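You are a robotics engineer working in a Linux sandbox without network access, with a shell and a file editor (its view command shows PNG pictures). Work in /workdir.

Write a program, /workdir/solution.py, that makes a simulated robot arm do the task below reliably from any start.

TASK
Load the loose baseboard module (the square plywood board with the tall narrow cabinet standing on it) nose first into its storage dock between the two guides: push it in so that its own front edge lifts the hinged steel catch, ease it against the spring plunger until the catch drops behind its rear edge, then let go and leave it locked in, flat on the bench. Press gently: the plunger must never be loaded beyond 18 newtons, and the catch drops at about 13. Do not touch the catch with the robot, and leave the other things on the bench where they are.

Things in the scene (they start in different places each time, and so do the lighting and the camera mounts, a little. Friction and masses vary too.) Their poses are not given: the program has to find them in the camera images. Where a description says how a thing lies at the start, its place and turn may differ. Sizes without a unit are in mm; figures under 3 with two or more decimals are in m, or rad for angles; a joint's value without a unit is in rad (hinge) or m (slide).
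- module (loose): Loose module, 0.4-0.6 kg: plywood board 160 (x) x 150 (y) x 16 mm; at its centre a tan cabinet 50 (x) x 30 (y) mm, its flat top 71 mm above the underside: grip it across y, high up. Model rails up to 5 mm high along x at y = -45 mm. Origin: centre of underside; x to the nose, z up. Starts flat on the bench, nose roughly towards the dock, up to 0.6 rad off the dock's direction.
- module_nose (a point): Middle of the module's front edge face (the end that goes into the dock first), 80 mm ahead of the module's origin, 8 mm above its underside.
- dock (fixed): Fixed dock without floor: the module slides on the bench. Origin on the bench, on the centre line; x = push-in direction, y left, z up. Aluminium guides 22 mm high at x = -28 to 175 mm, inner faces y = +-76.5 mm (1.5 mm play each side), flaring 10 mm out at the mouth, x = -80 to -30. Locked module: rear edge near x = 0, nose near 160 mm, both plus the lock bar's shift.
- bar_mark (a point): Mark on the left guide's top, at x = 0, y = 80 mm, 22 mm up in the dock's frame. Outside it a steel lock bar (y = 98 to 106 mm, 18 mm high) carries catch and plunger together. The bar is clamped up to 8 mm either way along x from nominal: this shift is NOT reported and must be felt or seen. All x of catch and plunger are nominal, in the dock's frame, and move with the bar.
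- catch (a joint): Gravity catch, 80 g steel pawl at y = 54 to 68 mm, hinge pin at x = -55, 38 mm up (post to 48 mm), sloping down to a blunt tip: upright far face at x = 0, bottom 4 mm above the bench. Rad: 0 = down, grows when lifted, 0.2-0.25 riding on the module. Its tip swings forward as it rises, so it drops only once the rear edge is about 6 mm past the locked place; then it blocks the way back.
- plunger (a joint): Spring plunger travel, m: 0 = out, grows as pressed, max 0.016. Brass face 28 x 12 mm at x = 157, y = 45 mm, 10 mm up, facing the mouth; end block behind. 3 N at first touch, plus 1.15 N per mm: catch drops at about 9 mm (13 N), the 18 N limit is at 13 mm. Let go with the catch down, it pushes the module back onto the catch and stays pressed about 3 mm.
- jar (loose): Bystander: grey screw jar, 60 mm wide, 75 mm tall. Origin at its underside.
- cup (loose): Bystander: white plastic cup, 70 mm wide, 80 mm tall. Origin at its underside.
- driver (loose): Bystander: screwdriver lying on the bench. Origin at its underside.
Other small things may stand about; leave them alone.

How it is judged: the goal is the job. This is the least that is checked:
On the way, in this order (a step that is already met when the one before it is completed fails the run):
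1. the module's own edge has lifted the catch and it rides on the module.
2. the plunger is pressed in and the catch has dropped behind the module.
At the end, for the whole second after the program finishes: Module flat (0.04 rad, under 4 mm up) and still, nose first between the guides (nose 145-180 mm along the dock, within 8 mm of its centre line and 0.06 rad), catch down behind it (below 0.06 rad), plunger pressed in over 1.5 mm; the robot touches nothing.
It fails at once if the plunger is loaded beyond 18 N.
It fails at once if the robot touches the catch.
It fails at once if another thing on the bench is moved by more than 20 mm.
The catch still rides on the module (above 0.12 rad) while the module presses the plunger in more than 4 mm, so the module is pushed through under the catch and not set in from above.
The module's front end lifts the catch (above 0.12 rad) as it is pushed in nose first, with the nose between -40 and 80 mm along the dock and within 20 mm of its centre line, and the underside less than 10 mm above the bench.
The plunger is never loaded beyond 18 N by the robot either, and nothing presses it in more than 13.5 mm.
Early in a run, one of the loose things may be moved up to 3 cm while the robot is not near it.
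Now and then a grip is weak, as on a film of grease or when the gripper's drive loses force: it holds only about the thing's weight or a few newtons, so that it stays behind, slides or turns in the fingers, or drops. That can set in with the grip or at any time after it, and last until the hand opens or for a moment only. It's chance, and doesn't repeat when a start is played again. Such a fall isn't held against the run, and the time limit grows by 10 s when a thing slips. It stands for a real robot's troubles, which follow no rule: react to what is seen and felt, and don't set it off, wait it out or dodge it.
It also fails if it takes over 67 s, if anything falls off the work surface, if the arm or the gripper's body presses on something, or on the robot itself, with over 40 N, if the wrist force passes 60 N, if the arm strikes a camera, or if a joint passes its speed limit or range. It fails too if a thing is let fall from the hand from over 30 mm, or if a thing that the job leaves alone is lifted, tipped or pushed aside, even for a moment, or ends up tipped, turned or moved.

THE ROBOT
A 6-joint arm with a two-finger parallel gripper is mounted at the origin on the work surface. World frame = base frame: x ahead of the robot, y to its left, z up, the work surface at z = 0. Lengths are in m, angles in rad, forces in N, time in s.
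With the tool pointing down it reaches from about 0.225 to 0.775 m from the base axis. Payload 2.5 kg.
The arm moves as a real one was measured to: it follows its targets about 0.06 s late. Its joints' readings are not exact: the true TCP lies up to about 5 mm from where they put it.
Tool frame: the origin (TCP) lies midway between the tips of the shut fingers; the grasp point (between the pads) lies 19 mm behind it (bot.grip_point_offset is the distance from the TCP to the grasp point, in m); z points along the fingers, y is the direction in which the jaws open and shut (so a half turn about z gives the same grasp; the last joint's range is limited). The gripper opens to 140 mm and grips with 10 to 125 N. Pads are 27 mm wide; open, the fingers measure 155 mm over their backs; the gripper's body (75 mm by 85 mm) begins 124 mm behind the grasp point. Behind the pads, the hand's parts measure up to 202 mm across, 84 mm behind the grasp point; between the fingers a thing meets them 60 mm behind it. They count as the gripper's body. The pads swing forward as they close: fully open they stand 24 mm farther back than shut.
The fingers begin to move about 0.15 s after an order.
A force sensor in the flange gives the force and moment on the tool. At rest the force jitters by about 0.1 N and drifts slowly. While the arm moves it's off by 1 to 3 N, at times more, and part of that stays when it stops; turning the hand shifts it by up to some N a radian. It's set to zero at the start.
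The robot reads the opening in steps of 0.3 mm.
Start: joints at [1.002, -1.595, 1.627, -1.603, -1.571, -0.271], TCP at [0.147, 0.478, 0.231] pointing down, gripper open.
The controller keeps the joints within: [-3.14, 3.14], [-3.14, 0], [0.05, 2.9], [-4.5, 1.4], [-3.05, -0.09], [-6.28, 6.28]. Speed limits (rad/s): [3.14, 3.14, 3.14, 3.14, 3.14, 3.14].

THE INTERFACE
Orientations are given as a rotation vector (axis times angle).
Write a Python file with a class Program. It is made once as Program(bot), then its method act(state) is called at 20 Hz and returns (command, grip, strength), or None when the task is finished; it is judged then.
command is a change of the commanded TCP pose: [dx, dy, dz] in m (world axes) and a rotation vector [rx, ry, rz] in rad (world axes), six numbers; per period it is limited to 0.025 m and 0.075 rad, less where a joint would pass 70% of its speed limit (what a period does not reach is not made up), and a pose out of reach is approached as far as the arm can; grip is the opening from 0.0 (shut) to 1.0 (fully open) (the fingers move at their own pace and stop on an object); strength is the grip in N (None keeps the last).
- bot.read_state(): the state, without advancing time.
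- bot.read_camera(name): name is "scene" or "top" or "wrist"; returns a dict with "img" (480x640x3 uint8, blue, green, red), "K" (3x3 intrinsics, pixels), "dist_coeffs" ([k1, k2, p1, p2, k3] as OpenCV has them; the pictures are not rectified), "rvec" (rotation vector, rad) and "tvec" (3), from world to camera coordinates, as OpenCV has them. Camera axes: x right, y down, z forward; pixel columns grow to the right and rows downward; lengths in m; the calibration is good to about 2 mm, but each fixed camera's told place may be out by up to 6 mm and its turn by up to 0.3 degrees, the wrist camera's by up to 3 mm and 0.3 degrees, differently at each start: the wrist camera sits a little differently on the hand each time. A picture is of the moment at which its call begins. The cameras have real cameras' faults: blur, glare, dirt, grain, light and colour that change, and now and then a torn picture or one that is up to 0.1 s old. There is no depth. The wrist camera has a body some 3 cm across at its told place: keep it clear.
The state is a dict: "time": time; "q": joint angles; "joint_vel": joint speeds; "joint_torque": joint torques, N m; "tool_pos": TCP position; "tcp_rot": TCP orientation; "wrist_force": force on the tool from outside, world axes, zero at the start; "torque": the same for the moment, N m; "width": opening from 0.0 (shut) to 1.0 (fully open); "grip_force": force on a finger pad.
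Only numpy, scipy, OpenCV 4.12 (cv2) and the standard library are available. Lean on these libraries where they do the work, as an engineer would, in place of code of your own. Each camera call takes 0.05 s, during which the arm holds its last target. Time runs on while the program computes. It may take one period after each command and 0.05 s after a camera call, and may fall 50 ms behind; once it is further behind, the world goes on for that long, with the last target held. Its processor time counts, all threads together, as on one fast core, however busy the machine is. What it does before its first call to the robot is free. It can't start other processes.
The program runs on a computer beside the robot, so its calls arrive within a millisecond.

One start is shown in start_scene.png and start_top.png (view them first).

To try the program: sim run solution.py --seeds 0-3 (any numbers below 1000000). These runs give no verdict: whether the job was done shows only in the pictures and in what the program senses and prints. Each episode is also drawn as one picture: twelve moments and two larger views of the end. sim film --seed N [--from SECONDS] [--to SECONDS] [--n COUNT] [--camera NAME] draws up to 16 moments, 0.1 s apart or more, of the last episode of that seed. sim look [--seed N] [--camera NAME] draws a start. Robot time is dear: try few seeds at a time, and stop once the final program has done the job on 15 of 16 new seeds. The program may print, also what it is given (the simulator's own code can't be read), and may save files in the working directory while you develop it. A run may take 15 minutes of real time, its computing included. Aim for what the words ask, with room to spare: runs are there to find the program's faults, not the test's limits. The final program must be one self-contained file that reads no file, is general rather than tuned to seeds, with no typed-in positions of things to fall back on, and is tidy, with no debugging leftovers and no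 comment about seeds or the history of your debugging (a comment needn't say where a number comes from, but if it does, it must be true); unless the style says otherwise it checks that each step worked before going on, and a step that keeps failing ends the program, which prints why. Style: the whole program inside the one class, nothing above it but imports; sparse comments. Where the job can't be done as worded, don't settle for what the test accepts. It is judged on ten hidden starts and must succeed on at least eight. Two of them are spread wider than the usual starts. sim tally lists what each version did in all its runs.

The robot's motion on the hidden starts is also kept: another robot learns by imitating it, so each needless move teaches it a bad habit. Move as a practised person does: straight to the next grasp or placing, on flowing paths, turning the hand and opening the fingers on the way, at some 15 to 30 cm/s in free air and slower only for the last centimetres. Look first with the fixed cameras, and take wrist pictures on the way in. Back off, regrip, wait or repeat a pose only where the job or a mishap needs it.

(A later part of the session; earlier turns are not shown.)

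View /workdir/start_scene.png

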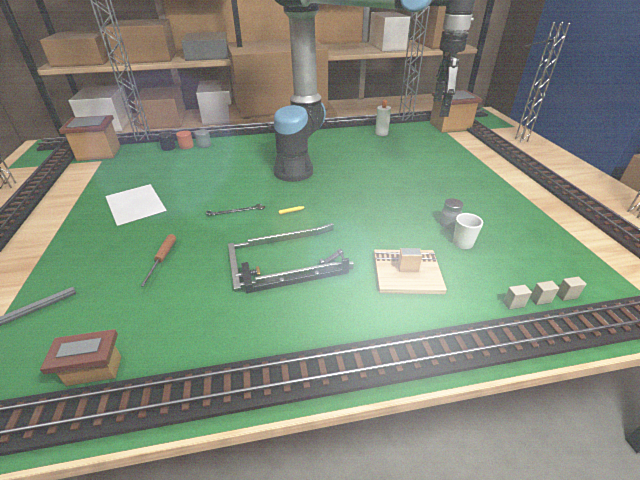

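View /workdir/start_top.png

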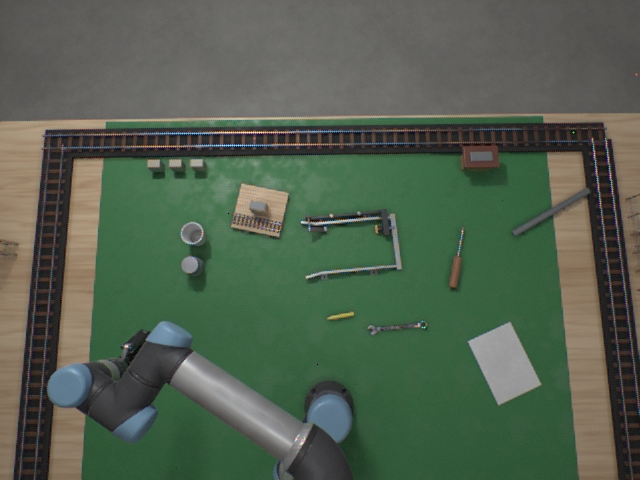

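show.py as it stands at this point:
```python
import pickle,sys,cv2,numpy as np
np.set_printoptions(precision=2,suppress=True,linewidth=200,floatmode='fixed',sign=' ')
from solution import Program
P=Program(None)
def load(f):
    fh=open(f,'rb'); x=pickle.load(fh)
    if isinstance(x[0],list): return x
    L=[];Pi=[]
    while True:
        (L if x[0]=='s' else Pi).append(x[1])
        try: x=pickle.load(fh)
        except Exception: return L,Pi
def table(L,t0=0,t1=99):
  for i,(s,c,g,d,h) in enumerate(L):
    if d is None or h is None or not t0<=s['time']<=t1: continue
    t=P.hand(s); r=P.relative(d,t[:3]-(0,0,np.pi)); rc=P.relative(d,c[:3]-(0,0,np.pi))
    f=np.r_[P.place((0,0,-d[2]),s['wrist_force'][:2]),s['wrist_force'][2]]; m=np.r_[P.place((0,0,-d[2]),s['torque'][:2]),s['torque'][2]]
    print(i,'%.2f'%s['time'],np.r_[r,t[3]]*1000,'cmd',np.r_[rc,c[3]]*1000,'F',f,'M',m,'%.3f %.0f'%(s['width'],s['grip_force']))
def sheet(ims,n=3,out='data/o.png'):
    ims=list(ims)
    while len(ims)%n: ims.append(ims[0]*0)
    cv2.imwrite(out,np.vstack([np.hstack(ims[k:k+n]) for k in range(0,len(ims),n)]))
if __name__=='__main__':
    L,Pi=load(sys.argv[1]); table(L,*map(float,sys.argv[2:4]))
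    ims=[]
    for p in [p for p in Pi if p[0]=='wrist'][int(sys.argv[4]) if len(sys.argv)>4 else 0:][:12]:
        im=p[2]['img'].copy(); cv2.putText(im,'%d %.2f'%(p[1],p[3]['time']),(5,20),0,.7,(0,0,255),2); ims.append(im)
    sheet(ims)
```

```bash
cd /workdir; python3 show.py runs/r_1796586929.pkl 0 99 4; cp data/o.png data/o2.png; python3 show.py runs/r_1796583840.pkl 7 99 20 
```

View /workdir/data/o2.png

```text
52 3.05 [-416.68  -43.74 -296.46   36.39] cmd [-415.44  -43.51 -296.41   36.79] F [ 1.15 -1.22  4.74] M [-0.48 -0.22  0.04] 0.194 98
53 3.15 [-416.58  -43.74 -296.37   36.46] cmd [-414.16  -43.28 -296.35   37.60] F [-2.53  0.47 -2.02] M [ 0.14  0.77  0.01] 0.194 98
54 3.20 [-415.64  -43.79 -296.19   36.62] cmd [-411.17  -42.72 -295.96   39.50] F [ 0.20  0.33 -7.03] M [ 0.02  0.02  0.01] 0.194 98
55 3.25 [-414.04  -43.78 -296.06   37.17] cmd [-408.04  -42.13 -295.28   40.85] F [ 0.00 -0.34 -8.32] M [-0.10  0.20 -0.01] 0.194 98
56 3.30 [-411.46  -43.36 -295.64   38.58] cmd [-403.96  -41.35 -293.99   41.00] F [ 0.36 -0.12 -7.05] M [-0.03  0.05  0.00] 0.194 98
57 3.35 [-408.29  -42.60 -294.98   39.96] cmd [-398.33  -40.25 -291.44   41.00] F [-0.32 -0.64 -6.79] M [-0.01  0.12  0.00] 0.194 98
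58 3.40 [-404.27  -41.76 -293.55   40.48] cmd [-391.28  -38.84 -287.09   41.00] F [-0.20 -1.33 -6.64] M [-0.04  0.23  0.00] 0.194 98
59 3.45 [-398.86  -40.77 -290.92   40.53] cmd [-382.79  -37.10 -280.20   41.00] F [-1.35 -1.25 -6.82] M [-0.06  0.25 -0.00] 0.194 98
60 3.50 [-392.00  -39.44 -286.55   40.50] cmd [-372.92  -35.04 -270.17   41.00] F [-0.04 -0.92 -6.98] M [-0.07  0.23 -0.01] 0.194 98
61 3.55 [-383.72  -37.76 -279.78   40.48] cmd [-361.70  -32.64 -256.32   41.00] F [-3.33 -2.02 -6.27] M [-0.07  0.24  0.00] 0.194 98
62 3.60 [-374.04  -35.72 -269.97   40.47] cmd [-349.87  -30.07 -239.32   41.00] F [-1.30 -1.31 -6.27] M [-0.06  0.23 -0.01] 0.194 98
63 3.65 [-363.09  -33.38 -256.70   40.47] cmd [-338.12  -27.49 -220.38   41.00] F [ 0.54  0.16 -5.49] M [-0.04  0.11 -0.00] 0.194 98
64 3.70 [-351.40  -30.83 -240.46   40.48] cmd [-326.46  -24.93 -199.92   41.00] F [-0.31  0.34 -6.78] M [-0.00 -0.03  0.01] 0.194 98
65 3.75 [-339.60  -28.23 -222.08   40.48] cmd [-314.86  -22.38 -178.38   41.00] F [-0.45 -0.82 -6.41] M [ 0.01 -0.04 -0.00] 0.194 98
66 3.80 [-327.89  -25.66 -202.04   40.47] cmd [-303.29  -19.85 -156.12   41.00] F [-1.68  0.60 -7.25] M [ 0.01 -0.05  0.00] 0.194 98
67 3.85 [-316.26  -23.10 -180.76   40.49] cmd [-291.74  -17.36 -133.54   41.00] F [ 0.63 -1.36 -7.01] M [ 0.00 -0.05  0.01] 0.194 98
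68 3.90 [-304.69  -20.56 -158.72   40.49] cmd [-280.17  -14.92 -111.05   41.00] F [ 0.23  0.06 -6.51] M [-0.00 -0.06  0.01] 0.194 98
69 3.95 [-293.14  -18.02 -136.28   40.54] cmd [-268.56  -12.53  -89.06   41.00] F [-0.98 -0.04 -6.16] M [-0.00 -0.03 -0.00] 0.194 98
70 4.00 [-281.58  -15.61 -113.87   40.51] cmd [-256.88  -10.21  -68.04   41.00] F [ 1.44  0.61 -5.83] M [ 0.01 -0.05 -0.00] 0.194 98
71 4.05 [-269.98  -13.23  -91.95   40.49] cmd [-245.09   -7.99  -48.55   41.00] F [ 0.51 -1.09 -5.78] M [ 0.01 -0.05  0.02] 0.194 98
72 4.10 [-258.31  -10.90  -70.92   40.50] cmd [-233.17   -5.89  -31.21   41.00] F [ 0.25  0.19 -5.98] M [ 0.01 -0.03  0.00] 0.194 98
73 4.15 [-246.55   -8.68  -51.39   40.49] cmd [-221.10   -3.95  -16.81   41.00] F [ 0.38  0.40 -7.89] M [ 0.02 -0.01  0.00] 0.194 98
74 4.20 [-234.66   -6.55  -33.96   40.50] cmd [-208.90   -2.24   -6.37   41.00] F [-0.67  1.99 -6.89] M [ 0.00 -0.00  0.01] 0.194 98
75 4.25 [-222.62   -4.61  -19.42   40.50] cmd [-197.49   -0.95   -1.29   41.00] F [ 0.57  0.36 -6.76] M [ 0.04 -0.02  0.01] 0.194 98
76 4.30 [-210.56   -2.88   -8.86   40.49] cmd [-187.50   -0.13   -0.72   41.00] F [ 0.73  0.91 -6.07] M [ 0.07 -0.16  0.01] 0.194 98
77 4.35 [-199.09   -1.55   -3.23   40.48] cmd [-178.99    0.26   -0.69   41.00] F [ 2.36 -0.37 -7.39] M [ 0.07 -0.30  0.01] 0.194 98
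78 4.45 [-186.05   -0.46   -1.88   40.45] cmd [-171.96    0.31   -0.67   41.00] F [-4.43 -1.50 -5.57] M [-0.05  0.94  0.00] 0.194 98
79 4.50 [-180.10   -0.25   -0.74   40.47] cmd [-166.35    0.31   -0.66   41.00] F [-0.57 -1.05 -6.72] M [ 0.01  0.02  0.01] 0.194 98
80 4.55 [-173.12   -0.12   -0.70   40.47] cmd [-161.86    0.31   -0.65   41.00] F [-0.07 -0.19 -6.35] M [ 0.01 -0.28 -0.00] 0.194 98
81 4.60 [-167.22   -0.11   -0.87   40.48] cmd [-158.14    0.31   -0.64   40.90] F [ 0.55 -0.13 -5.83] M [-0.00 -0.26 -0.01] 0.194 98
82 4.65 [-162.50   -0.12   -0.94   40.46] cmd [-154.65    0.31   -0.63   40.68] F [-0.15 -0.92 -6.65] M [-0.01 -0.20  0.00] 0.194 98
83 4.70 [-158.59   -0.11   -0.93   40.38] cmd [-151.15    0.31   -0.62   40.46] F [-0.08 -0.54 -5.58] M [-0.02 -0.11  0.00] 0.194 98
84 4.75 [-155.07   -0.11   -0.81   40.21] cmd [-147.66    0.31   -0.61   40.23] F [-0.10 -0.02 -7.05] M [-0.01 -0.06  0.01] 0.194 98
85 4.80 [-151.62   -0.12   -0.71   39.98] cmd [-144.17    0.30   -0.60   40.01] F [-0.80 -0.54 -7.73] M [-0.01 -0.02  0.01] 0.194 98
86 4.85 [-148.15   -0.13   -0.65   39.75] cmd [-140.67    0.30   -0.60   39.78] F [-1.08 -0.81 -7.74] M [-0.01 -0.04 -0.00] 0.194 98
87 4.90 [-144.68   -0.14   -0.62   39.52] cmd [-137.18    0.30   -0.59   39.56] F [-0.65 -1.41 -7.42] M [-0.02 -0.03  0.01] 0.194 98
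88 4.95 [-141.20   -0.14   -0.60   39.29] cmd [-133.69    0.30   -0.58   39.33] F [-0.21 -2.02 -7.19] M [-0.01 -0.05  0.00] 0.194 98
89 5.00 [-137.71   -0.14   -0.59   39.07] cmd [-130.20    0.30   -0.57   39.11] F [ 0.26 -0.74 -7.67] M [-0.01 -0.06  0.01] 0.194 98
90 5.05 [-134.23   -0.14   -0.57   38.84] cmd [-126.70    0.30   -0.57   38.89] F [ 0.41  0.41 -7.27] M [ 0.01 -0.05 -0.01] 0.194 98
91 5.10 [-130.73   -0.13   -0.57   38.63] cmd [-123.21    0.30   -0.56   38.66] F [ 1.00 -0.30 -6.61] M [ 0.00 -0.04  0.01] 0.194 98
92 5.20 [-126.26   -0.15   -0.82   38.32] cmd [-119.72    0.30   -0.55   38.44] F [-2.16 -0.78 -7.37] M [-0.01  0.38  0.00] 0.194 98
93 5.25 [-123.73   -0.14   -0.41   38.17] cmd [-116.22    0.30   -0.55   38.21] F [-0.22 -0.43 -6.65] M [-0.01  0.09  0.00] 0.194 98
94 5.30 [-120.33   -0.13   -0.40   37.96] cmd [-112.73    0.30   -0.54   37.99] F [-0.18 -0.03 -7.14] M [-0.01 -0.03  0.01] 0.194 98
95 5.35 [-116.83   -0.13   -0.42   37.73] cmd [-109.24    0.30   -0.53   37.76] F [-0.06  0.26 -6.85] M [-0.01 -0.06  0.01] 0.194 98
96 5.40 [-113.31   -0.14   -0.48   37.50] cmd [-105.75    0.29   -0.53   37.54] F [ 0.01 -0.10 -6.67] M [ 0.03 -0.07  0.04] 0.194 98
97 5.45 [-109.88   -0.16   -0.47   37.24] cmd [-102.15    0.29   -0.52   37.31] F [-0.07  0.53 -6.38] M [-0.04  0.13  0.01] 0.194 98
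98 5.55 [-105.39   -0.16   -0.72   36.97] cmd [-98.30   0.29  -0.51  37.06] F [-2.82  0.30 -5.62] M [-0.21  0.66 -0.03] 0.194 98
99 5.60 [-102.77   -0.09   -0.31   36.87] cmd [-94.09   0.29  -0.51  36.77] F [-1.99 -0.05 -4.46] M [-0.22  0.43 -0.04] 0.194 98
100 5.65 [-99.04  -0.02  -0.24  36.73] cmd [-89.50   0.29  -0.50  36.59] F [-2.61  0.42 -2.25] M [-0.31  0.41 -0.08] 0.194 98
101 5.70 [-94.88   0.06  -0.27  36.57] cmd [-84.51   0.29  -0.49  36.77] F [-3.97 -0.48 -0.01] M [-0.41  0.54 -0.11] 0.194 98
102 5.75 [-90.36   0.12  -0.26  36.51] cmd [-79.05   0.29  -0.48  37.01] F [-3.47  0.40  0.72] M [-0.46  0.61 -0.14] 0.194 99
103 5.80 [-85.42   0.09  -0.23  36.61] cmd [-73.11   0.29  -0.47  37.10] F [-2.25 -0.65 -2.26] M [-0.45  0.45 -0.13] 0.194 98
104 5.90 [-78.38  -0.01  -0.74  36.72] cmd [-66.71   0.29  -0.46  37.17] F [-5.67 -1.65 -2.74] M [-0.45  0.99 -0.10] 0.194 98
105 5.95 [-74.04  -0.06  -0.13  36.78] cmd [-60.21   0.29  -0.45  37.21] F [-2.92 -0.56 -3.30] M [-0.66  0.58 -0.14] 0.194 98
106 6.00 [-67.91  -0.15  -0.09  36.79] cmd [-53.71   0.28  -0.45  37.19] F [-2.38 -3.15 -4.48] M [-0.74  0.36 -0.15] 0.194 98
107 6.05 [-61.40  -0.21  -0.23  36.77] cmd [-47.21   0.28  -0.44  37.27] F [-1.43 -2.62 -2.38] M [-0.90  0.36 -0.16] 0.194 98
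108 6.10 [-54.87  -0.26  -0.38  36.75] cmd [-40.71   0.28  -0.43  37.31] F [-1.25 -1.89 -3.29] M [-1.02  0.37 -0.19] 0.194 98
109 6.15 [-48.36  -0.31  -0.43  36.77] cmd [-34.21   0.28  -0.42  37.36] F [-1.44 -3.07 -3.08] M [-1.17  0.43 -0.20] 0.194 98
110 6.20 [-41.87   0.28   2.77  36.79] cmd [-27.71   0.28  -0.42  37.40] F [-0.43 -3.72 -3.26] M [-1.29  0.43 -0.22] 0.194 98
111 6.30 [-33.51   0.59   3.70  36.79] cmd [-21.21   0.28  -0.41  37.49] F [-5.23 -1.45 -2.10] M [-0.86  1.11 -0.17] 0.194 98
112 6.35 [-28.76   0.62   3.42  36.95] cmd [-14.71   0.28  -0.41  37.41] F [-3.75 -0.78 -5.65] M [-0.15  0.34 -0.03] 0.194 98
113 6.40 [-22.39   0.45   2.22  37.05] cmd [-8.21  0.28 -0.40 37.29] F [-1.82 -0.04 -6.58] M [-0.15  0.10 -0.02] 0.194 98
114 6.45 [-15.83   0.25   1.22  37.00] cmd [-1.71  0.28 -0.40 37.25] F [-0.46 -0.32 -4.86] M [-0.20  0.11 -0.07] 0.194 98
115 6.50 [-9.28  0.15  0.55 36.93] cmd [ 4.79  0.28 -0.39 37.27] F [-1.53 -0.84 -3.55] M [-0.24  0.16 -0.05] 0.194 98
116 6.55 [-2.77  0.10  0.17 36.90] cmd [11.29  0.28 -0.39 37.27] F [-1.73 -1.17 -4.11] M [-0.28  0.18 -0.06] 0.194 98
117 6.60 [  3.61   0.21   0.42  36.92] cmd [17.79  0.28 -0.39 37.38] F [-1.51  0.19 -1.86] M [-0.25  0.18 -0.08] 0.194 98
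118 6.70 [11.90  0.19 -0.03 36.89] cmd [24.29  0.28 -0.38 37.46] F [-5.80 -0.48 -2.51] M [-0.31  1.01 -0.10] 0.194 98
119 6.75 [ 16.62   0.19   0.51  37.00] cmd [30.77  0.28 -0.38 37.48] F [-3.19  0.80 -3.56] M [-0.22  0.38 -0.05] 0.194 98
120 6.80 [ 22.99   0.12   0.36  37.07] cmd [36.76  0.28 -0.38 37.38] F [-0.78 -0.54 -6.10] M [-0.20  0.11 -0.03] 0.194 98
121 6.85 [ 29.53   0.05   0.03  37.07] cmd [41.90  0.28 -0.38 37.29] F [-0.56 -1.02 -5.92] M [-0.20 -0.00 -0.05] 0.194 98
122 6.90 [35.64  0.02 -0.24 37.00] cmd [46.35  0.28 -0.38 37.24] F [-0.66 -0.29 -4.95] M [-0.24  0.01 -0.05] 0.194 98
123 6.95 [40.97  0.02 -0.43 36.95] cmd [50.15  0.28 -0.38 37.24] F [-0.93 -0.70 -4.10] M [-0.30  0.04 -0.09] 0.194 98
124 7.00 [45.53  0.02 -0.50 36.92] cmd [53.45  0.28 -0.38 37.33] F [-0.61 -0.00 -2.33] M [-0.31  0.10 -0.07] 0.194 98
125 7.05 [49.44  0.02 -0.51 36.93] cmd [56.26  0.28 -0.38 37.38] F [-0.86  0.32 -2.96] M [-0.31  0.10 -0.10] 0.194 98
126 7.10 [52.81 -0.00 -0.52 36.98] cmd [58.69  0.28 -0.38 37.38] F [-0.62 -0.01 -4.05] M [-0.27  0.06 -0.09] 0.194 98
127 7.15 [55.68 -0.01 -0.48 37.01] cmd [60.42  0.28 -0.38 37.32] F [-1.10  0.70 -5.34] M [-0.26  0.07 -0.04] 0.194 98
128 7.20 [58.12 -0.01 -0.52 37.01] cmd [61.02  0.28 -0.38 37.32] F [-0.70  0.10 -3.78] M [-0.23  0.04 -0.10] 0.194 98
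129 7.30 [60.37 -0.00 -0.63 36.96] cmd [61.62  0.28 -0.38 37.32] F [-1.43 -0.49 -3.40] M [-0.32  0.24 -0.08] 0.194 98
130 7.35 [60.77 -0.00 -0.46 36.98] cmd [62.22  0.28 -0.38 37.32] F [-1.32 -0.96 -3.46] M [-0.33  0.23 -0.08] 0.194 98
131 7.45 [61.47  0.00 -0.40 36.98] cmd [62.82  0.28 -0.38 37.32] F [-1.86 -1.02 -3.30] M [-0.32  0.26 -0.07] 0.194 98
132 7.50 [61.89  0.01 -0.30 36.99] cmd [63.42  0.28 -0.38 37.32] F [-1.16 -0.18 -3.60] M [-0.31  0.20 -0.07] 0.194 98
133 7.60 [62.65  0.02 -0.35 37.00] cmd [64.02  0.28 -0.38 37.32] F [-1.26 -0.35 -3.09] M [-0.31  0.25 -0.09] 0.194 98
134 7.65 [63.09  0.02 -0.30 37.00] cmd [64.62  0.28 -0.38 37.32] F [-1.07 -0.10 -3.16] M [-0.28  0.20 -0.08] 0.194 98
135 7.75 [63.85  0.03 -0.35 37.00] cmd [65.22  0.28 -0.38 37.32] F [-1.94 -0.13 -3.15] M [-0.30  0.27 -0.09] 0.194 98
136 7.80 [64.29  0.02 -0.30 37.00] cmd [65.82  0.28 -0.38 37.32] F [-0.96 -0.36 -3.34] M [-0.28  0.22 -0.10] 0.194 98
137 7.90 [65.06  0.01 -0.35 37.00] cmd [66.42  0.28 -0.38 37.32] F [-1.76 -0.49 -2.93] M [-0.31  0.26 -0.08] 0.194 98
138 7.95 [65.49  0.02 -0.30 37.00] cmd [67.02  0.28 -0.38 37.32] F [-1.74 -0.29 -2.95] M [-0.30  0.23 -0.09] 0.194 98
139 8.05 [66.25  0.02 -0.35 37.00] cmd [67.62  0.28 -0.38 37.32] F [-1.77 -0.21 -2.96] M [-0.30  0.27 -0.08] 0.194 98
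140 8.10 [66.69  0.03 -0.30 37.01] cmd [68.22  0.28 -0.38 37.32] F [-1.55 -0.32 -3.38] M [-0.30  0.21 -0.07] 0.194 98
141 8.20 [67.44  0.02 -0.34 37.00] cmd [68.82  0.28 -0.38 37.32] F [-1.45 -0.60 -3.72] M [-0.32  0.27 -0.08] 0.194 98
142 8.25 [67.89  0.02 -0.30 37.01] cmd [69.42  0.28 -0.38 37.32] F [-1.75 -0.51 -3.86] M [-0.30  0.20 -0.09] 0.194 98
143 8.35 [68.65  0.02 -0.36 36.99] cmd [70.02  0.28 -0.38 37.32] F [-1.50 -0.08 -3.31] M [-0.31  0.26 -0.08] 0.194 98
144 8.40 [69.09  0.03 -0.30 37.01] cmd [70.62  0.28 -0.38 37.32] F [-0.59 -0.40 -3.13] M [-0.30  0.21 -0.09] 0.194 98
145 8.50 [69.85  0.02 -0.35 37.00] cmd [71.22  0.28 -0.38 37.32] F [-1.60 -0.92 -3.60] M [-0.31  0.26 -0.08] 0.194 98
146 8.55 [70.28  0.02 -0.30 37.00] cmd [71.82  0.28 -0.38 37.32] F [-1.27 -0.57 -3.91] M [-0.32  0.21 -0.07] 0.194 98
147 8.65 [70.61  0.06 -0.09 37.01] cmd [72.42  0.28 -0.38 37.32] F [-5.93 -0.61 -1.12] M [-0.60  1.45 -0.06] 0.194 99
148 8.70 [ 70.98   0.06   0.04  37.03] cmd [73.02  0.28 -0.38 37.32] F [-6.19 -1.04 -1.00] M [-0.64  1.56 -0.05] 0.194 99
149 8.80 [ 71.28   0.08   0.28  37.01] cmd [73.62  0.28 -0.38 37.32] F [-11.09  -1.76   2.02] M [-0.97  2.98 -0.03] 0.194 99
150 8.85 [ 71.42   0.09   0.53  37.02] cmd [74.22  0.28 -0.38 37.32] F [-13.93  -2.24   3.99] M [-1.26  4.01  0.03] 0.194 99
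151 8.95 [ 71.60   0.11   0.90  37.04] cmd [74.82  0.28 -0.38 37.32] F [-17.63  -3.16   6.59] M [-1.60  5.12  0.06] 0.194 99
152 9.00 [ 71.74   0.13   1.14  37.05] cmd [74.82  0.28 -0.38 37.32] F [-20.96  -3.26   8.81] M [-1.95  6.27  0.08] 0.194 100
153 9.05 [ 71.82   0.14   1.40  37.07] cmd [74.82  0.28 -0.38 37.32] F [-23.99  -4.89  10.62] M [-2.28  7.05  0.09] 0.194 100
154 9.10 [ 71.83   0.13   1.46  37.10] cmd [74.82  0.28 -0.38 37.32] F [-23.69  -4.66  10.72] M [-2.29  7.01  0.06] 0.194 100
155 9.15 [ 71.84   0.13   1.50  37.10] cmd [74.82  0.28 -0.38 37.32] F [-23.11  -4.92  10.46] M [-2.26  6.93  0.03] 0.194 100
156 9.20 [ 71.83   0.13   1.52  37.10] cmd [74.82  0.28 -0.38 37.32] F [-23.03  -4.80   9.88] M [-2.24  6.88  0.04] 0.194 100
157 9.25 [ 71.82   0.13   1.55  37.10] cmd [74.82  0.28 -0.38 37.32] F [-23.19  -5.10  10.29] M [-2.24  6.88  0.04] 0.194 100
158 9.30 [ 71.83   0.13   1.53  37.10] cmd [74.02  0.28 -0.38 37.32] F [-23.36  -4.92  10.51] M [-2.25  6.89  0.04] 0.194 100
159 9.40 [ 71.68   0.16   1.56  37.11] cmd [73.22  0.28 -0.38 37.32] F [-21.17  -4.36   9.06] M [-2.06  6.32  0.08] 0.194 100
160 9.45 [ 71.53   0.15   1.42  37.10] cmd [72.42  0.28 -0.38 37.32] F [-15.58  -2.79   5.18] M [-1.51  4.68  0.14] 0.194 99
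161 9.50 [ 71.35   0.12   1.12  37.05] cmd [71.62  0.28 -0.38 37.32] F [-10.52  -1.34   1.86] M [-1.03  3.12  0.15] 0.194 99
162 9.55 [ 71.15   0.08   0.75  37.02] cmd [70.82  0.28 -0.38 37.32] F [-6.17 -1.15 -0.93] M [-0.71  1.63  0.16] 0.194 98
163 9.60 [ 70.92   0.02   0.41  36.99] cmd [70.02  0.28 -0.38 37.32] F [-2.00 -1.00 -3.46] M [-0.41  0.31  0.20] 0.194 98
164 9.65 [ 70.44   0.01   0.16  36.98] cmd [69.22  0.28 -0.38 37.32] F [-1.61 -0.40 -4.28] M [-0.29  0.23  0.20] 0.194 98
165 9.70 [69.97  0.00 -0.15 36.98] cmd [68.42  0.28 -0.38 37.32] F [ 1.06 -0.92 -4.82] M [-0.18 -0.57  0.05] 0.194 98
166 9.75 [69.28 -0.03 -0.30 36.97] cmd [67.62  0.28 -0.38 37.32] F [ 1.10  0.11 -4.44] M [-0.21 -0.57  0.06] 0.194 98
167 9.80 [68.53 -0.04 -0.36 36.96] cmd [66.82  0.28 -0.38 37.32] F [ 0.93 -0.56 -4.69] M [-0.22 -0.57  0.07] 0.194 98
168 9.85 [67.73 -0.05 -0.38 36.96] cmd [66.02  0.28 -0.38 37.32] F [ 1.13 -0.46 -4.99] M [-0.23 -0.56  0.05] 0.194 98
169 9.90 [66.94 -0.05 -0.39 36.95] cmd [66.02  0.28 -0.38 37.32] F [ 1.43 -0.60 -4.42] M [-0.23 -0.56  0.09] 0.194 98
170 10.00 [66.01 -0.05 -0.30 36.96] cmd [66.02  0.28 -0.38 37.32] F [ 0.98 -0.72 -4.53] M [-0.23 -0.52  0.05] 0.194 98
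171 10.05 [66.01 -0.05 -0.34 36.96] cmd [66.02  0.28 -0.38 37.32] F [ 0.91 -0.69 -4.38] M [-0.23 -0.53  0.05] 0.194 98
172 10.10 [66.01 -0.04 -0.36 36.96] cmd [66.02  0.28 -0.38 37.32] F [ 0.69 -0.15 -4.15] M [-0.23 -0.49  0.06] 0.194 98
173 10.15 [65.96  0.08 -0.40 37.02] cmd [66.02  0.28 -0.38 37.32] F [ 0.36 -0.40 -0.00] M [ 0.01 -0.00  0.00] 0.264 0
174 10.20 [66.01  0.24 -0.39 37.22] cmd [66.02  0.28 -0.38 37.32] F [ 0.69 -0.72  0.10] M [-0.02 -0.03 -0.00] 0.352 0
175 10.25 [66.02  0.28 -0.38 37.29] cmd [66.02  0.28 -0.38 37.32] F [ 0.67 -0.77 -0.53] M [-0.02 -0.03 -0.00] 0.436 0
176 10.30 [66.02  0.27 -0.39 37.30] cmd [66.02  0.28 -0.38 37.32] F [ 0.87 -0.66 -0.27] M [-0.02 -0.03  0.00] 0.450 0
177 10.35 [66.03  0.28 -0.38 37.31] cmd [66.02  0.28 -0.38 38.89] F [ 0.81 -0.67 -0.42] M [-0.03 -0.03  0.01] 0.450 0
178 10.45 [65.97  0.18 -0.38 37.49] cmd [66.02  0.28 -0.38 40.47] F [ 0.71 -1.08 -1.18] M [-0.04 -0.03  0.01] 0.450 0
179 10.50 [65.95  0.16 -0.38 38.60] cmd [66.02  0.28 -0.38 44.09] F [ 0.45 -1.40  0.25] M [-0.04 -0.02  0.00] 0.450 0
180 10.55 [65.94  0.14 -0.38 40.40] cmd [66.02  0.28 -0.38 49.37] F [-0.25 -0.50 -1.97] M [-0.03 -0.03  0.01] 0.450 0
181 10.60 [65.89  0.05 -0.39 43.65] cmd [66.02  0.28 -0.38 56.10] F [ 0.36 -0.73 -2.48] M [-0.03 -0.03 -0.00] 0.450 0
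182 10.65 [65.88  0.03 -0.41 48.63] cmd [66.02  0.28 -0.38 64.33] F [-0.00 -1.84 -4.29] M [-0.04 -0.02 -0.00] 0.450 0
183 10.70 [65.89  0.06 -0.39 55.19] cmd [66.02  0.28 -0.38 73.60] F [ 0.49  0.03 -2.42] M [-0.04 -0.03  0.00] 0.450 0
184 10.75 [65.92  0.10 -0.39 63.18] cmd [66.02  0.28 -0.38 81.71] F [-0.51  0.44 -3.19] M [-0.01 -0.03  0.01] 0.450 0
185 10.80 [65.99  0.22 -0.39 72.10] cmd [66.02  0.28 -0.38 88.34] F [-0.29 -1.27 -0.69] M [-0.03 -0.04 -0.01] 0.450 0
186 10.85 [66.08  0.40 -0.36 80.50] cmd [66.02  0.28 -0.38 93.53] F [-0.94  0.63 -0.75] M [-0.01 -0.02  0.01] 0.450 0
187 10.90 [66.13  0.48 -0.35 87.48] cmd [66.02  0.28 -0.38 96.96] F [ 0.56 -1.21 -0.40] M [-0.01 -0.02 -0.00] 0.450 0
188 10.95 [66.16  0.50 -0.35 92.88] cmd [66.02  0.28 -0.38 98.53] F [-0.38 -0.41 -1.22] M [-0.04 -0.04  0.00] 0.450 0
189 11.00 [66.16  0.54 -0.34 96.58] cmd [ 66.02   0.28  -0.38 100.00] F [ 0.78  0.49 -0.16] M [-0.02 -0.03 -0.00] 0.450 0
190 11.05 [66.14  0.48 -0.35 98.61] cmd [ 66.02   0.28  -0.38 100.00] F [ 0.34 -0.75 -0.49] M [-0.04 -0.03  0.01] 0.450 0
124 7.04 [ 47.46   2.53   0.95  37.15] cmd [ 55.25   2.65   1.18  37.36] F [-3.50  2.72 -1.02] M [-0.36  0.33 -0.15] 0.194 98
125 7.09 [ 51.32   2.50   0.97  37.18] cmd [ 57.99   2.65   1.18  37.38] F [-3.54  1.68 -0.81] M [-0.31  0.29 -0.12] 0.194 98
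126 7.14 [ 54.59   2.50   1.01  37.20] cmd [ 60.34   2.65   1.18  37.43] F [-4.05  1.69 -0.09] M [-0.33  0.34 -0.15] 0.194 98
127 7.19 [ 57.39   2.49   1.04  37.20] cmd [ 61.62   2.65   1.18  37.44] F [-3.62  1.54 -1.08] M [-0.30  0.31 -0.11] 0.194 98
128 7.24 [ 59.71   2.49   1.04  37.22] cmd [ 62.22   2.65   1.18  37.44] F [-2.42  1.67 -1.77] M [-0.29  0.19 -0.12] 0.194 98
129 7.34 [ 61.56   2.49   0.98  37.22] cmd [ 62.82   2.65   1.18  37.44] F [-4.23  1.64 -0.22] M [-0.29  0.43 -0.14] 0.194 98
130 7.39 [ 61.95   2.49   1.13  37.22] cmd [ 63.42   2.65   1.18  37.44] F [-3.13  1.44 -0.63] M [-0.29  0.37 -0.10] 0.194 98
131 7.49 [ 62.67   2.49   1.19  37.23] cmd [ 64.02   2.65   1.18  37.44] F [-4.12  1.23 -0.72] M [-0.31  0.41 -0.11] 0.194 98
132 7.54 [ 63.10   2.50   1.23  37.24] cmd [ 64.62   2.65   1.18  37.44] F [-3.90  0.96 -0.90] M [-0.30  0.36 -0.12] 0.194 98
133 7.64 [ 63.86   2.50   1.20  37.25] cmd [ 65.22   2.65   1.18  37.44] F [-3.77  1.75 -0.66] M [-0.29  0.41 -0.13] 0.194 98
134 7.69 [ 64.30   2.51   1.26  37.25] cmd [ 65.82   2.65   1.18  37.44] F [-3.52  1.88 -1.09] M [-0.29  0.35 -0.10] 0.194 98
135 7.79 [ 65.06   2.50   1.20  37.24] cmd [ 66.42   2.65   1.18  37.44] F [-3.62  2.16 -0.04] M [-0.30  0.42 -0.13] 0.194 98
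136 7.84 [ 65.50   2.50   1.25  37.25] cmd [ 67.02   2.65   1.18  37.44] F [-4.31  2.06 -0.35] M [-0.28  0.35 -0.14] 0.194 98
137 7.94 [ 66.26   2.51   1.20  37.24] cmd [ 67.62   2.65   1.18  37.44] F [-3.34  2.52 -0.15] M [-0.30  0.42 -0.14] 0.194 98
138 7.99 [ 66.68   2.50   1.25  37.24] cmd [ 68.22   2.65   1.18  37.44] F [-3.26  2.83  0.33] M [-0.29  0.37 -0.13] 0.194 98
139 8.09 [ 67.45   2.51   1.21  37.24] cmd [ 68.82   2.65   1.18  37.44] F [-3.71  2.22  0.22] M [-0.30  0.44 -0.14] 0.194 98
140 8.14 [ 67.89   2.51   1.25  37.24] cmd [ 69.42   2.65   1.18  37.44] F [-3.85  2.64  0.19] M [-0.30  0.39 -0.14] 0.194 98
141 8.24 [ 68.65   2.50   1.21  37.24] cmd [ 70.02   2.65   1.18  37.44] F [-4.31  2.12 -0.26] M [-0.30  0.44 -0.13] 0.194 98
142 8.29 [ 69.09   2.51   1.26  37.25] cmd [ 70.62   2.65   1.18  37.44] F [-3.82  1.71  0.26] M [-0.28  0.38 -0.16] 0.194 98
143 8.39 [ 69.86   2.51   1.19  37.25] cmd [ 71.22   2.65   1.18  37.44] F [-3.52  2.03 -0.10] M [-0.31  0.44 -0.14] 0.194 98
144 8.44 [ 70.30   2.51   1.23  37.26] cmd [ 71.82   2.65   1.18  37.44] F [-3.85  1.73 -0.88] M [-0.30  0.37 -0.09] 0.194 98
145 8.54 [ 71.05   2.51   1.21  37.26] cmd [ 72.42   2.65   1.18  37.44] F [-4.19  1.76 -0.36] M [-0.32  0.45 -0.12] 0.194 98
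146 8.59 [ 71.49   2.51   1.25  37.26] cmd [ 73.02   2.65   1.18  37.44] F [-3.93  1.87 -0.41] M [-0.31  0.39 -0.13] 0.194 98
147 8.69 [ 72.26   2.51   1.20  37.26] cmd [ 73.62   2.65   1.18  37.44] F [-4.03  1.51 -0.32] M [-0.32  0.47 -0.12] 0.194 98
148 8.74 [ 72.69   2.51   1.23  37.26] cmd [ 74.22   2.65   1.18  37.44] F [-3.73  2.02 -0.58] M [-0.30  0.40 -0.14] 0.194 98
149 8.84 [ 73.45   2.51   1.19  37.26] cmd [ 74.82   2.65   1.18  37.44] F [-4.21  1.91  0.16] M [-0.32  0.47 -0.14] 0.194 98
150 8.89 [ 73.89   2.52   1.25  37.26] cmd [ 75.42   2.65   1.18  37.44] F [-3.83  1.64 -0.20] M [-0.32  0.41 -0.12] 0.194 98
151 8.99 [ 74.42   2.54   1.31  37.24] cmd [ 76.02   2.65   1.18  37.44] F [-7.53  1.59  1.34] M [-0.48  1.40 -0.14] 0.194 98
152 9.04 [ 74.68   2.55   1.50  37.25] cmd [ 76.62   2.65   1.18  37.44] F [-7.94  1.45  1.66] M [-0.61  1.68 -0.11] 0.194 99
153 9.14 [ 75.29   2.57   1.56  37.25] cmd [ 77.22   2.65   1.18  37.44] F [-8.66  1.57  2.92] M [-0.67  1.97 -0.09] 0.194 99
154 9.19 [ 75.68   2.57   1.63  37.24] cmd [ 77.82   2.65   1.18  37.44] F [-8.84  1.61  3.52] M [-0.70  2.09 -0.10] 0.194 99
155 9.29 [ 76.31   2.59   1.70  37.25] cmd [ 78.42   2.65   1.18  37.44] F [-11.22   1.32   3.63] M [-0.77  2.42 -0.08] 0.194 99
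156 9.34 [ 76.71   2.60   1.76  37.26] cmd [ 79.02   2.65   1.18  37.44] F [-10.63   0.95   3.90] M [-0.80  2.50 -0.09] 0.194 99
157 9.44 [ 77.36   2.60   1.81  37.24] cmd [ 79.62   2.65   1.18  37.44] F [-11.54   0.87   4.38] M [-0.84  2.81 -0.07] 0.194 99
158 9.49 [ 77.76   2.62   1.89  37.25] cmd [ 80.22   2.65   1.18  37.44] F [-12.00   1.26   4.25] M [-0.89  2.95 -0.07] 0.194 99
159 9.59 [ 78.39   2.63   1.93  37.25] cmd [ 80.82   2.65   1.18  37.44] F [-13.33   1.18   5.63] M [-0.94  3.25 -0.06] 0.194 99
160 9.64 [ 78.78   2.64   2.01  37.25] cmd [ 81.42   2.65   1.18  37.44] F [-13.18   1.05   5.78] M [-0.98  3.38 -0.05] 0.194 99
161 9.74 [ 79.42   2.65   2.06  37.25] cmd [ 82.02   2.65   1.18  37.44] F [-14.48   1.35   7.33] M [-1.03  3.70 -0.04] 0.194 99
162 9.79 [ 79.81   2.66   2.13  37.25] cmd [ 82.62   2.65   1.18  37.44] F [-14.41   0.45   7.23] M [-1.08  3.83 -0.03] 0.194 99
163 9.89 [ 80.45   2.67   2.18  37.25] cmd [ 83.22   2.65   1.18  37.44] F [-15.57   0.50   7.18] M [-1.13  4.13 -0.01] 0.194 99
164 9.94 [ 80.85   2.68   2.25  37.26] cmd [ 83.82   2.65   1.18  37.44] F [-16.01  -0.06   7.13] M [-1.19  4.25 -0.01] 0.194 99
165 10.04 [ 81.49   2.68   2.30  37.25] cmd [ 84.42   2.65   1.18  37.44] F [-16.34   0.49   7.94] M [-1.24  4.56  0.02] 0.194 99
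166 10.09 [ 81.88   2.71   2.40  37.27] cmd [ 85.02   2.65   1.18  37.44] F [-17.05   0.74   8.12] M [-1.28  4.69  0.01] 0.194 99
167 10.19 [ 82.53   2.72   2.41  37.27] cmd [ 85.62   2.65   1.18  37.44] F [-18.32   0.92   9.27] M [-1.33  4.99 -0.00] 0.194 99
168 10.24 [ 82.92   2.72   2.50  37.27] cmd [ 86.22   2.65   1.18  37.44] F [-18.22   0.49   9.51] M [-1.38  5.11  0.01] 0.194 99
169 10.34 [ 83.56   2.72   2.53  37.27] cmd [ 86.82   2.65   1.18  37.44] F [-19.24   0.61   9.86] M [-1.45  5.42  0.04] 0.194 99
170 10.39 [ 83.95   2.74   2.63  37.27] cmd [ 86.82   2.65   1.18  37.44] F [-19.62   0.18  10.20] M [-1.51  5.56  0.04] 0.194 99
171 10.44 [ 84.41   2.74   2.62  37.29] cmd [ 86.82   2.65   1.18  37.44] F [-19.83   0.19  11.86] M [-1.60  5.65  0.04] 0.194 99
172 10.49 [ 84.55   2.74   2.61  37.29] cmd [ 86.82   2.65   1.18  37.44] F [-20.58   0.04  11.46] M [-1.60  5.77  0.03] 0.194 99
173 10.54 [ 84.55   2.75   2.63  37.31] cmd [ 86.82   2.65   1.18  37.44] F [-20.46   0.09  11.50] M [-1.61  5.73  0.04] 0.194 99
174 10.59 [ 84.54   2.74   2.66  37.30] cmd [ 86.82   2.65   1.18  37.44] F [-20.53   0.01  11.26] M [-1.61  5.72  0.04] 0.194 99
175 10.64 [ 84.54   2.74   2.66  37.29] cmd [ 86.82   2.65   1.18  37.44] F [-20.23   0.23  11.37] M [-1.61  5.72  0.05] 0.194 99
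176 10.69 [ 84.54   2.74   2.67  37.30] cmd [ 86.02   2.65   1.18  37.44] F [-20.37   0.24  11.26] M [-1.61  5.71  0.04] 0.194 99
177 10.79 [ 84.39   2.78   2.68  37.31] cmd [ 85.22   2.65   1.18  37.44] F [-18.81   0.56  10.36] M [-1.53  5.22  0.12] 0.194 99
178 10.84 [ 84.13   2.66   2.66  37.26] cmd [ 84.42   2.65   1.18  37.44] F [-15.04   0.48   6.63] M [-1.47  3.92  0.31] 0.194 99
179 10.89 [ 83.75   2.53   2.61  37.20] cmd [ 83.62   2.65   1.18  37.44] F [-12.04   1.23   4.14] M [-1.29  2.96  0.52] 0.194 99
180 10.94 [ 83.14   2.51   2.56  37.17] cmd [ 82.82   2.65   1.18  37.44] F [-11.40   1.40   3.88] M [-1.15  2.74  0.54] 0.194 99
181 10.99 [ 82.45   2.51   2.51  37.16] cmd [ 82.02   2.65   1.18  37.44] F [-10.14   1.95   3.04] M [-1.06  2.52  0.54] 0.194 99
182 11.04 [ 81.75   2.52   2.42  37.16] cmd [ 81.22   2.65   1.18  37.44] F [-9.46  1.54  2.33] M [-0.97  2.27  0.53] 0.194 99
183 11.09 [ 81.04   2.52   2.36  37.16] cmd [ 80.42   2.65   1.18  37.44] F [-8.70  1.38  2.32] M [-0.93  2.09  0.50] 0.194 99
184 11.14 [ 80.30   2.52   2.28  37.17] cmd [ 79.62   2.65   1.18  37.44] F [-8.42  1.73  1.13] M [-0.82  1.95  0.44] 0.194 99
185 11.19 [ 79.58   2.53   2.21  37.18] cmd [ 78.82   2.65   1.18  37.44] F [-7.77  1.64  1.97] M [-0.72  1.73  0.42] 0.194 98
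186 11.24 [ 78.87   2.54   2.12  37.19] cmd [ 78.02   2.65   1.18  37.44] F [-6.86  1.40  0.82] M [-0.65  1.53  0.40] 0.194 98
187 11.29 [ 78.16   2.55   2.04  37.20] cmd [ 78.02   2.65   1.18  37.44] F [-5.48  1.87  0.46] M [-0.57  1.34  0.38] 0.194 98
188 11.39 [ 77.56   2.55   1.85  37.23] cmd [ 78.02   2.65   1.18  37.44] F [-3.63  2.84 -1.06] M [-0.31  0.56  0.27] 0.194 98
189 11.44 [ 77.56   2.55   1.81  37.23] cmd [ 78.02   2.65   1.18  37.44] F [-3.55  2.59 -0.59] M [-0.32  0.65  0.31] 0.194 98
190 11.49 [ 77.57   2.56   1.79  37.24] cmd [ 78.02   2.65   1.18  37.44] F [-3.93  2.59 -0.56] M [-0.32  0.68  0.31] 0.194 98
191 11.54 [ 77.73   2.58   1.44  37.22] cmd [ 78.02   2.65   1.18  37.44] F [-1.43  1.89  0.16] M [-0.00 -0.01 -0.02] 0.264 0
192 11.59 [ 77.95   2.65   1.28  37.38] cmd [ 78.02   2.65   1.18  37.44] F [-1.45  2.01 -0.06] M [-0.01 -0.00 -0.03] 0.352 0
193 11.64 [ 78.00   2.65   1.22  37.42] cmd [ 78.02   2.65   1.18  37.44] F [-1.50  2.40 -0.23] M [-0.02 -0.00 -0.04] 0.436 0
194 11.69 [ 78.02   2.65   1.19  37.43] cmd [ 78.02   2.65   1.18  37.44] F [-1.54  2.09 -0.38] M [-0.02 -0.01 -0.04] 0.450 0
195 11.74 [ 78.02   2.65   1.19  37.43] cmd [ 78.02   2.65   1.18  39.01] F [-1.52  2.42 -0.24] M [-0.02 -0.01 -0.02] 0.450 0
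196 11.84 [ 77.95   2.57   1.19  37.60] cmd [ 78.02   2.65   1.18  40.58] F [-0.76  1.90 -0.48] M [-0.02 -0.02 -0.02] 0.450 0
197 11.89 [ 77.94   2.54   1.19  38.72] cmd [ 78.02   2.65   1.18  44.20] F [-1.91  2.57 -0.17] M [-0.02 -0.02 -0.04] 0.450 0
198 11.94 [ 77.92   2.53   1.17  40.53] cmd [ 78.02   2.65   1.18  49.49] F [-0.84  2.29 -0.81] M [-0.01 -0.01 -0.02] 0.450 0
199 11.99 [ 77.86   2.45   1.15  43.77] cmd [ 78.02   2.65   1.18  56.22] F [-0.58  2.50 -1.76] M [-0.03 -0.01 -0.03] 0.450 0
200 12.04 [ 77.84   2.44   1.16  48.75] cmd [ 78.02   2.65   1.18  64.45] F [-1.46  2.83 -0.99] M [-0.01  0.01 -0.02] 0.450 0
201 12.09 [ 77.85   2.45   1.16  55.30] cmd [ 78.02   2.65   1.18  73.70] F [-1.73  2.97 -2.11] M [-0.02 -0.00 -0.02] 0.450 0
202 12.14 [ 77.89   2.48   1.16  63.29] cmd [ 78.02   2.65   1.18  81.80] F [-2.69  2.44 -1.63] M [-0.02 -0.02 -0.02] 0.450 0
203 12.19 [ 77.98   2.59   1.18  72.20] cmd [ 78.02   2.65   1.18  88.41] F [-3.28  1.21  1.43] M [-0.01 -0.01 -0.03] 0.450 0
204 12.24 [ 78.12   2.74   1.20  80.58] cmd [ 78.02   2.65   1.18  93.57] F [-2.19  2.07  1.47] M [-0.01 -0.02 -0.03] 0.450 0
205 12.29 [ 78.17   2.82   1.21  87.55] cmd [ 78.02   2.65   1.18  96.98] F [-1.50  2.39  1.72] M [-0.00 -0.00 -0.02] 0.450 0
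206 12.34 [ 78.20   2.85   1.21  92.94] cmd [ 78.02   2.65   1.18  98.55] F [-0.89  2.86  0.38] M [-0.00 -0.00 -0.03] 0.450 0
207 12.39 [ 78.21   2.87   1.21  96.60] cmd [  78.02    2.65    1.18  100.00] F [-1.02  2.40  0.69] M [-0.01 -0.01 -0.03] 0.450 0
208 12.44 [ 78.18   2.83   1.19  98.64] cmd [  78.02    2.65    1.18  100.00] F [-1.23  1.69  1.21] M [ 0.00 -0.00 -0.01] 0.450 0
```

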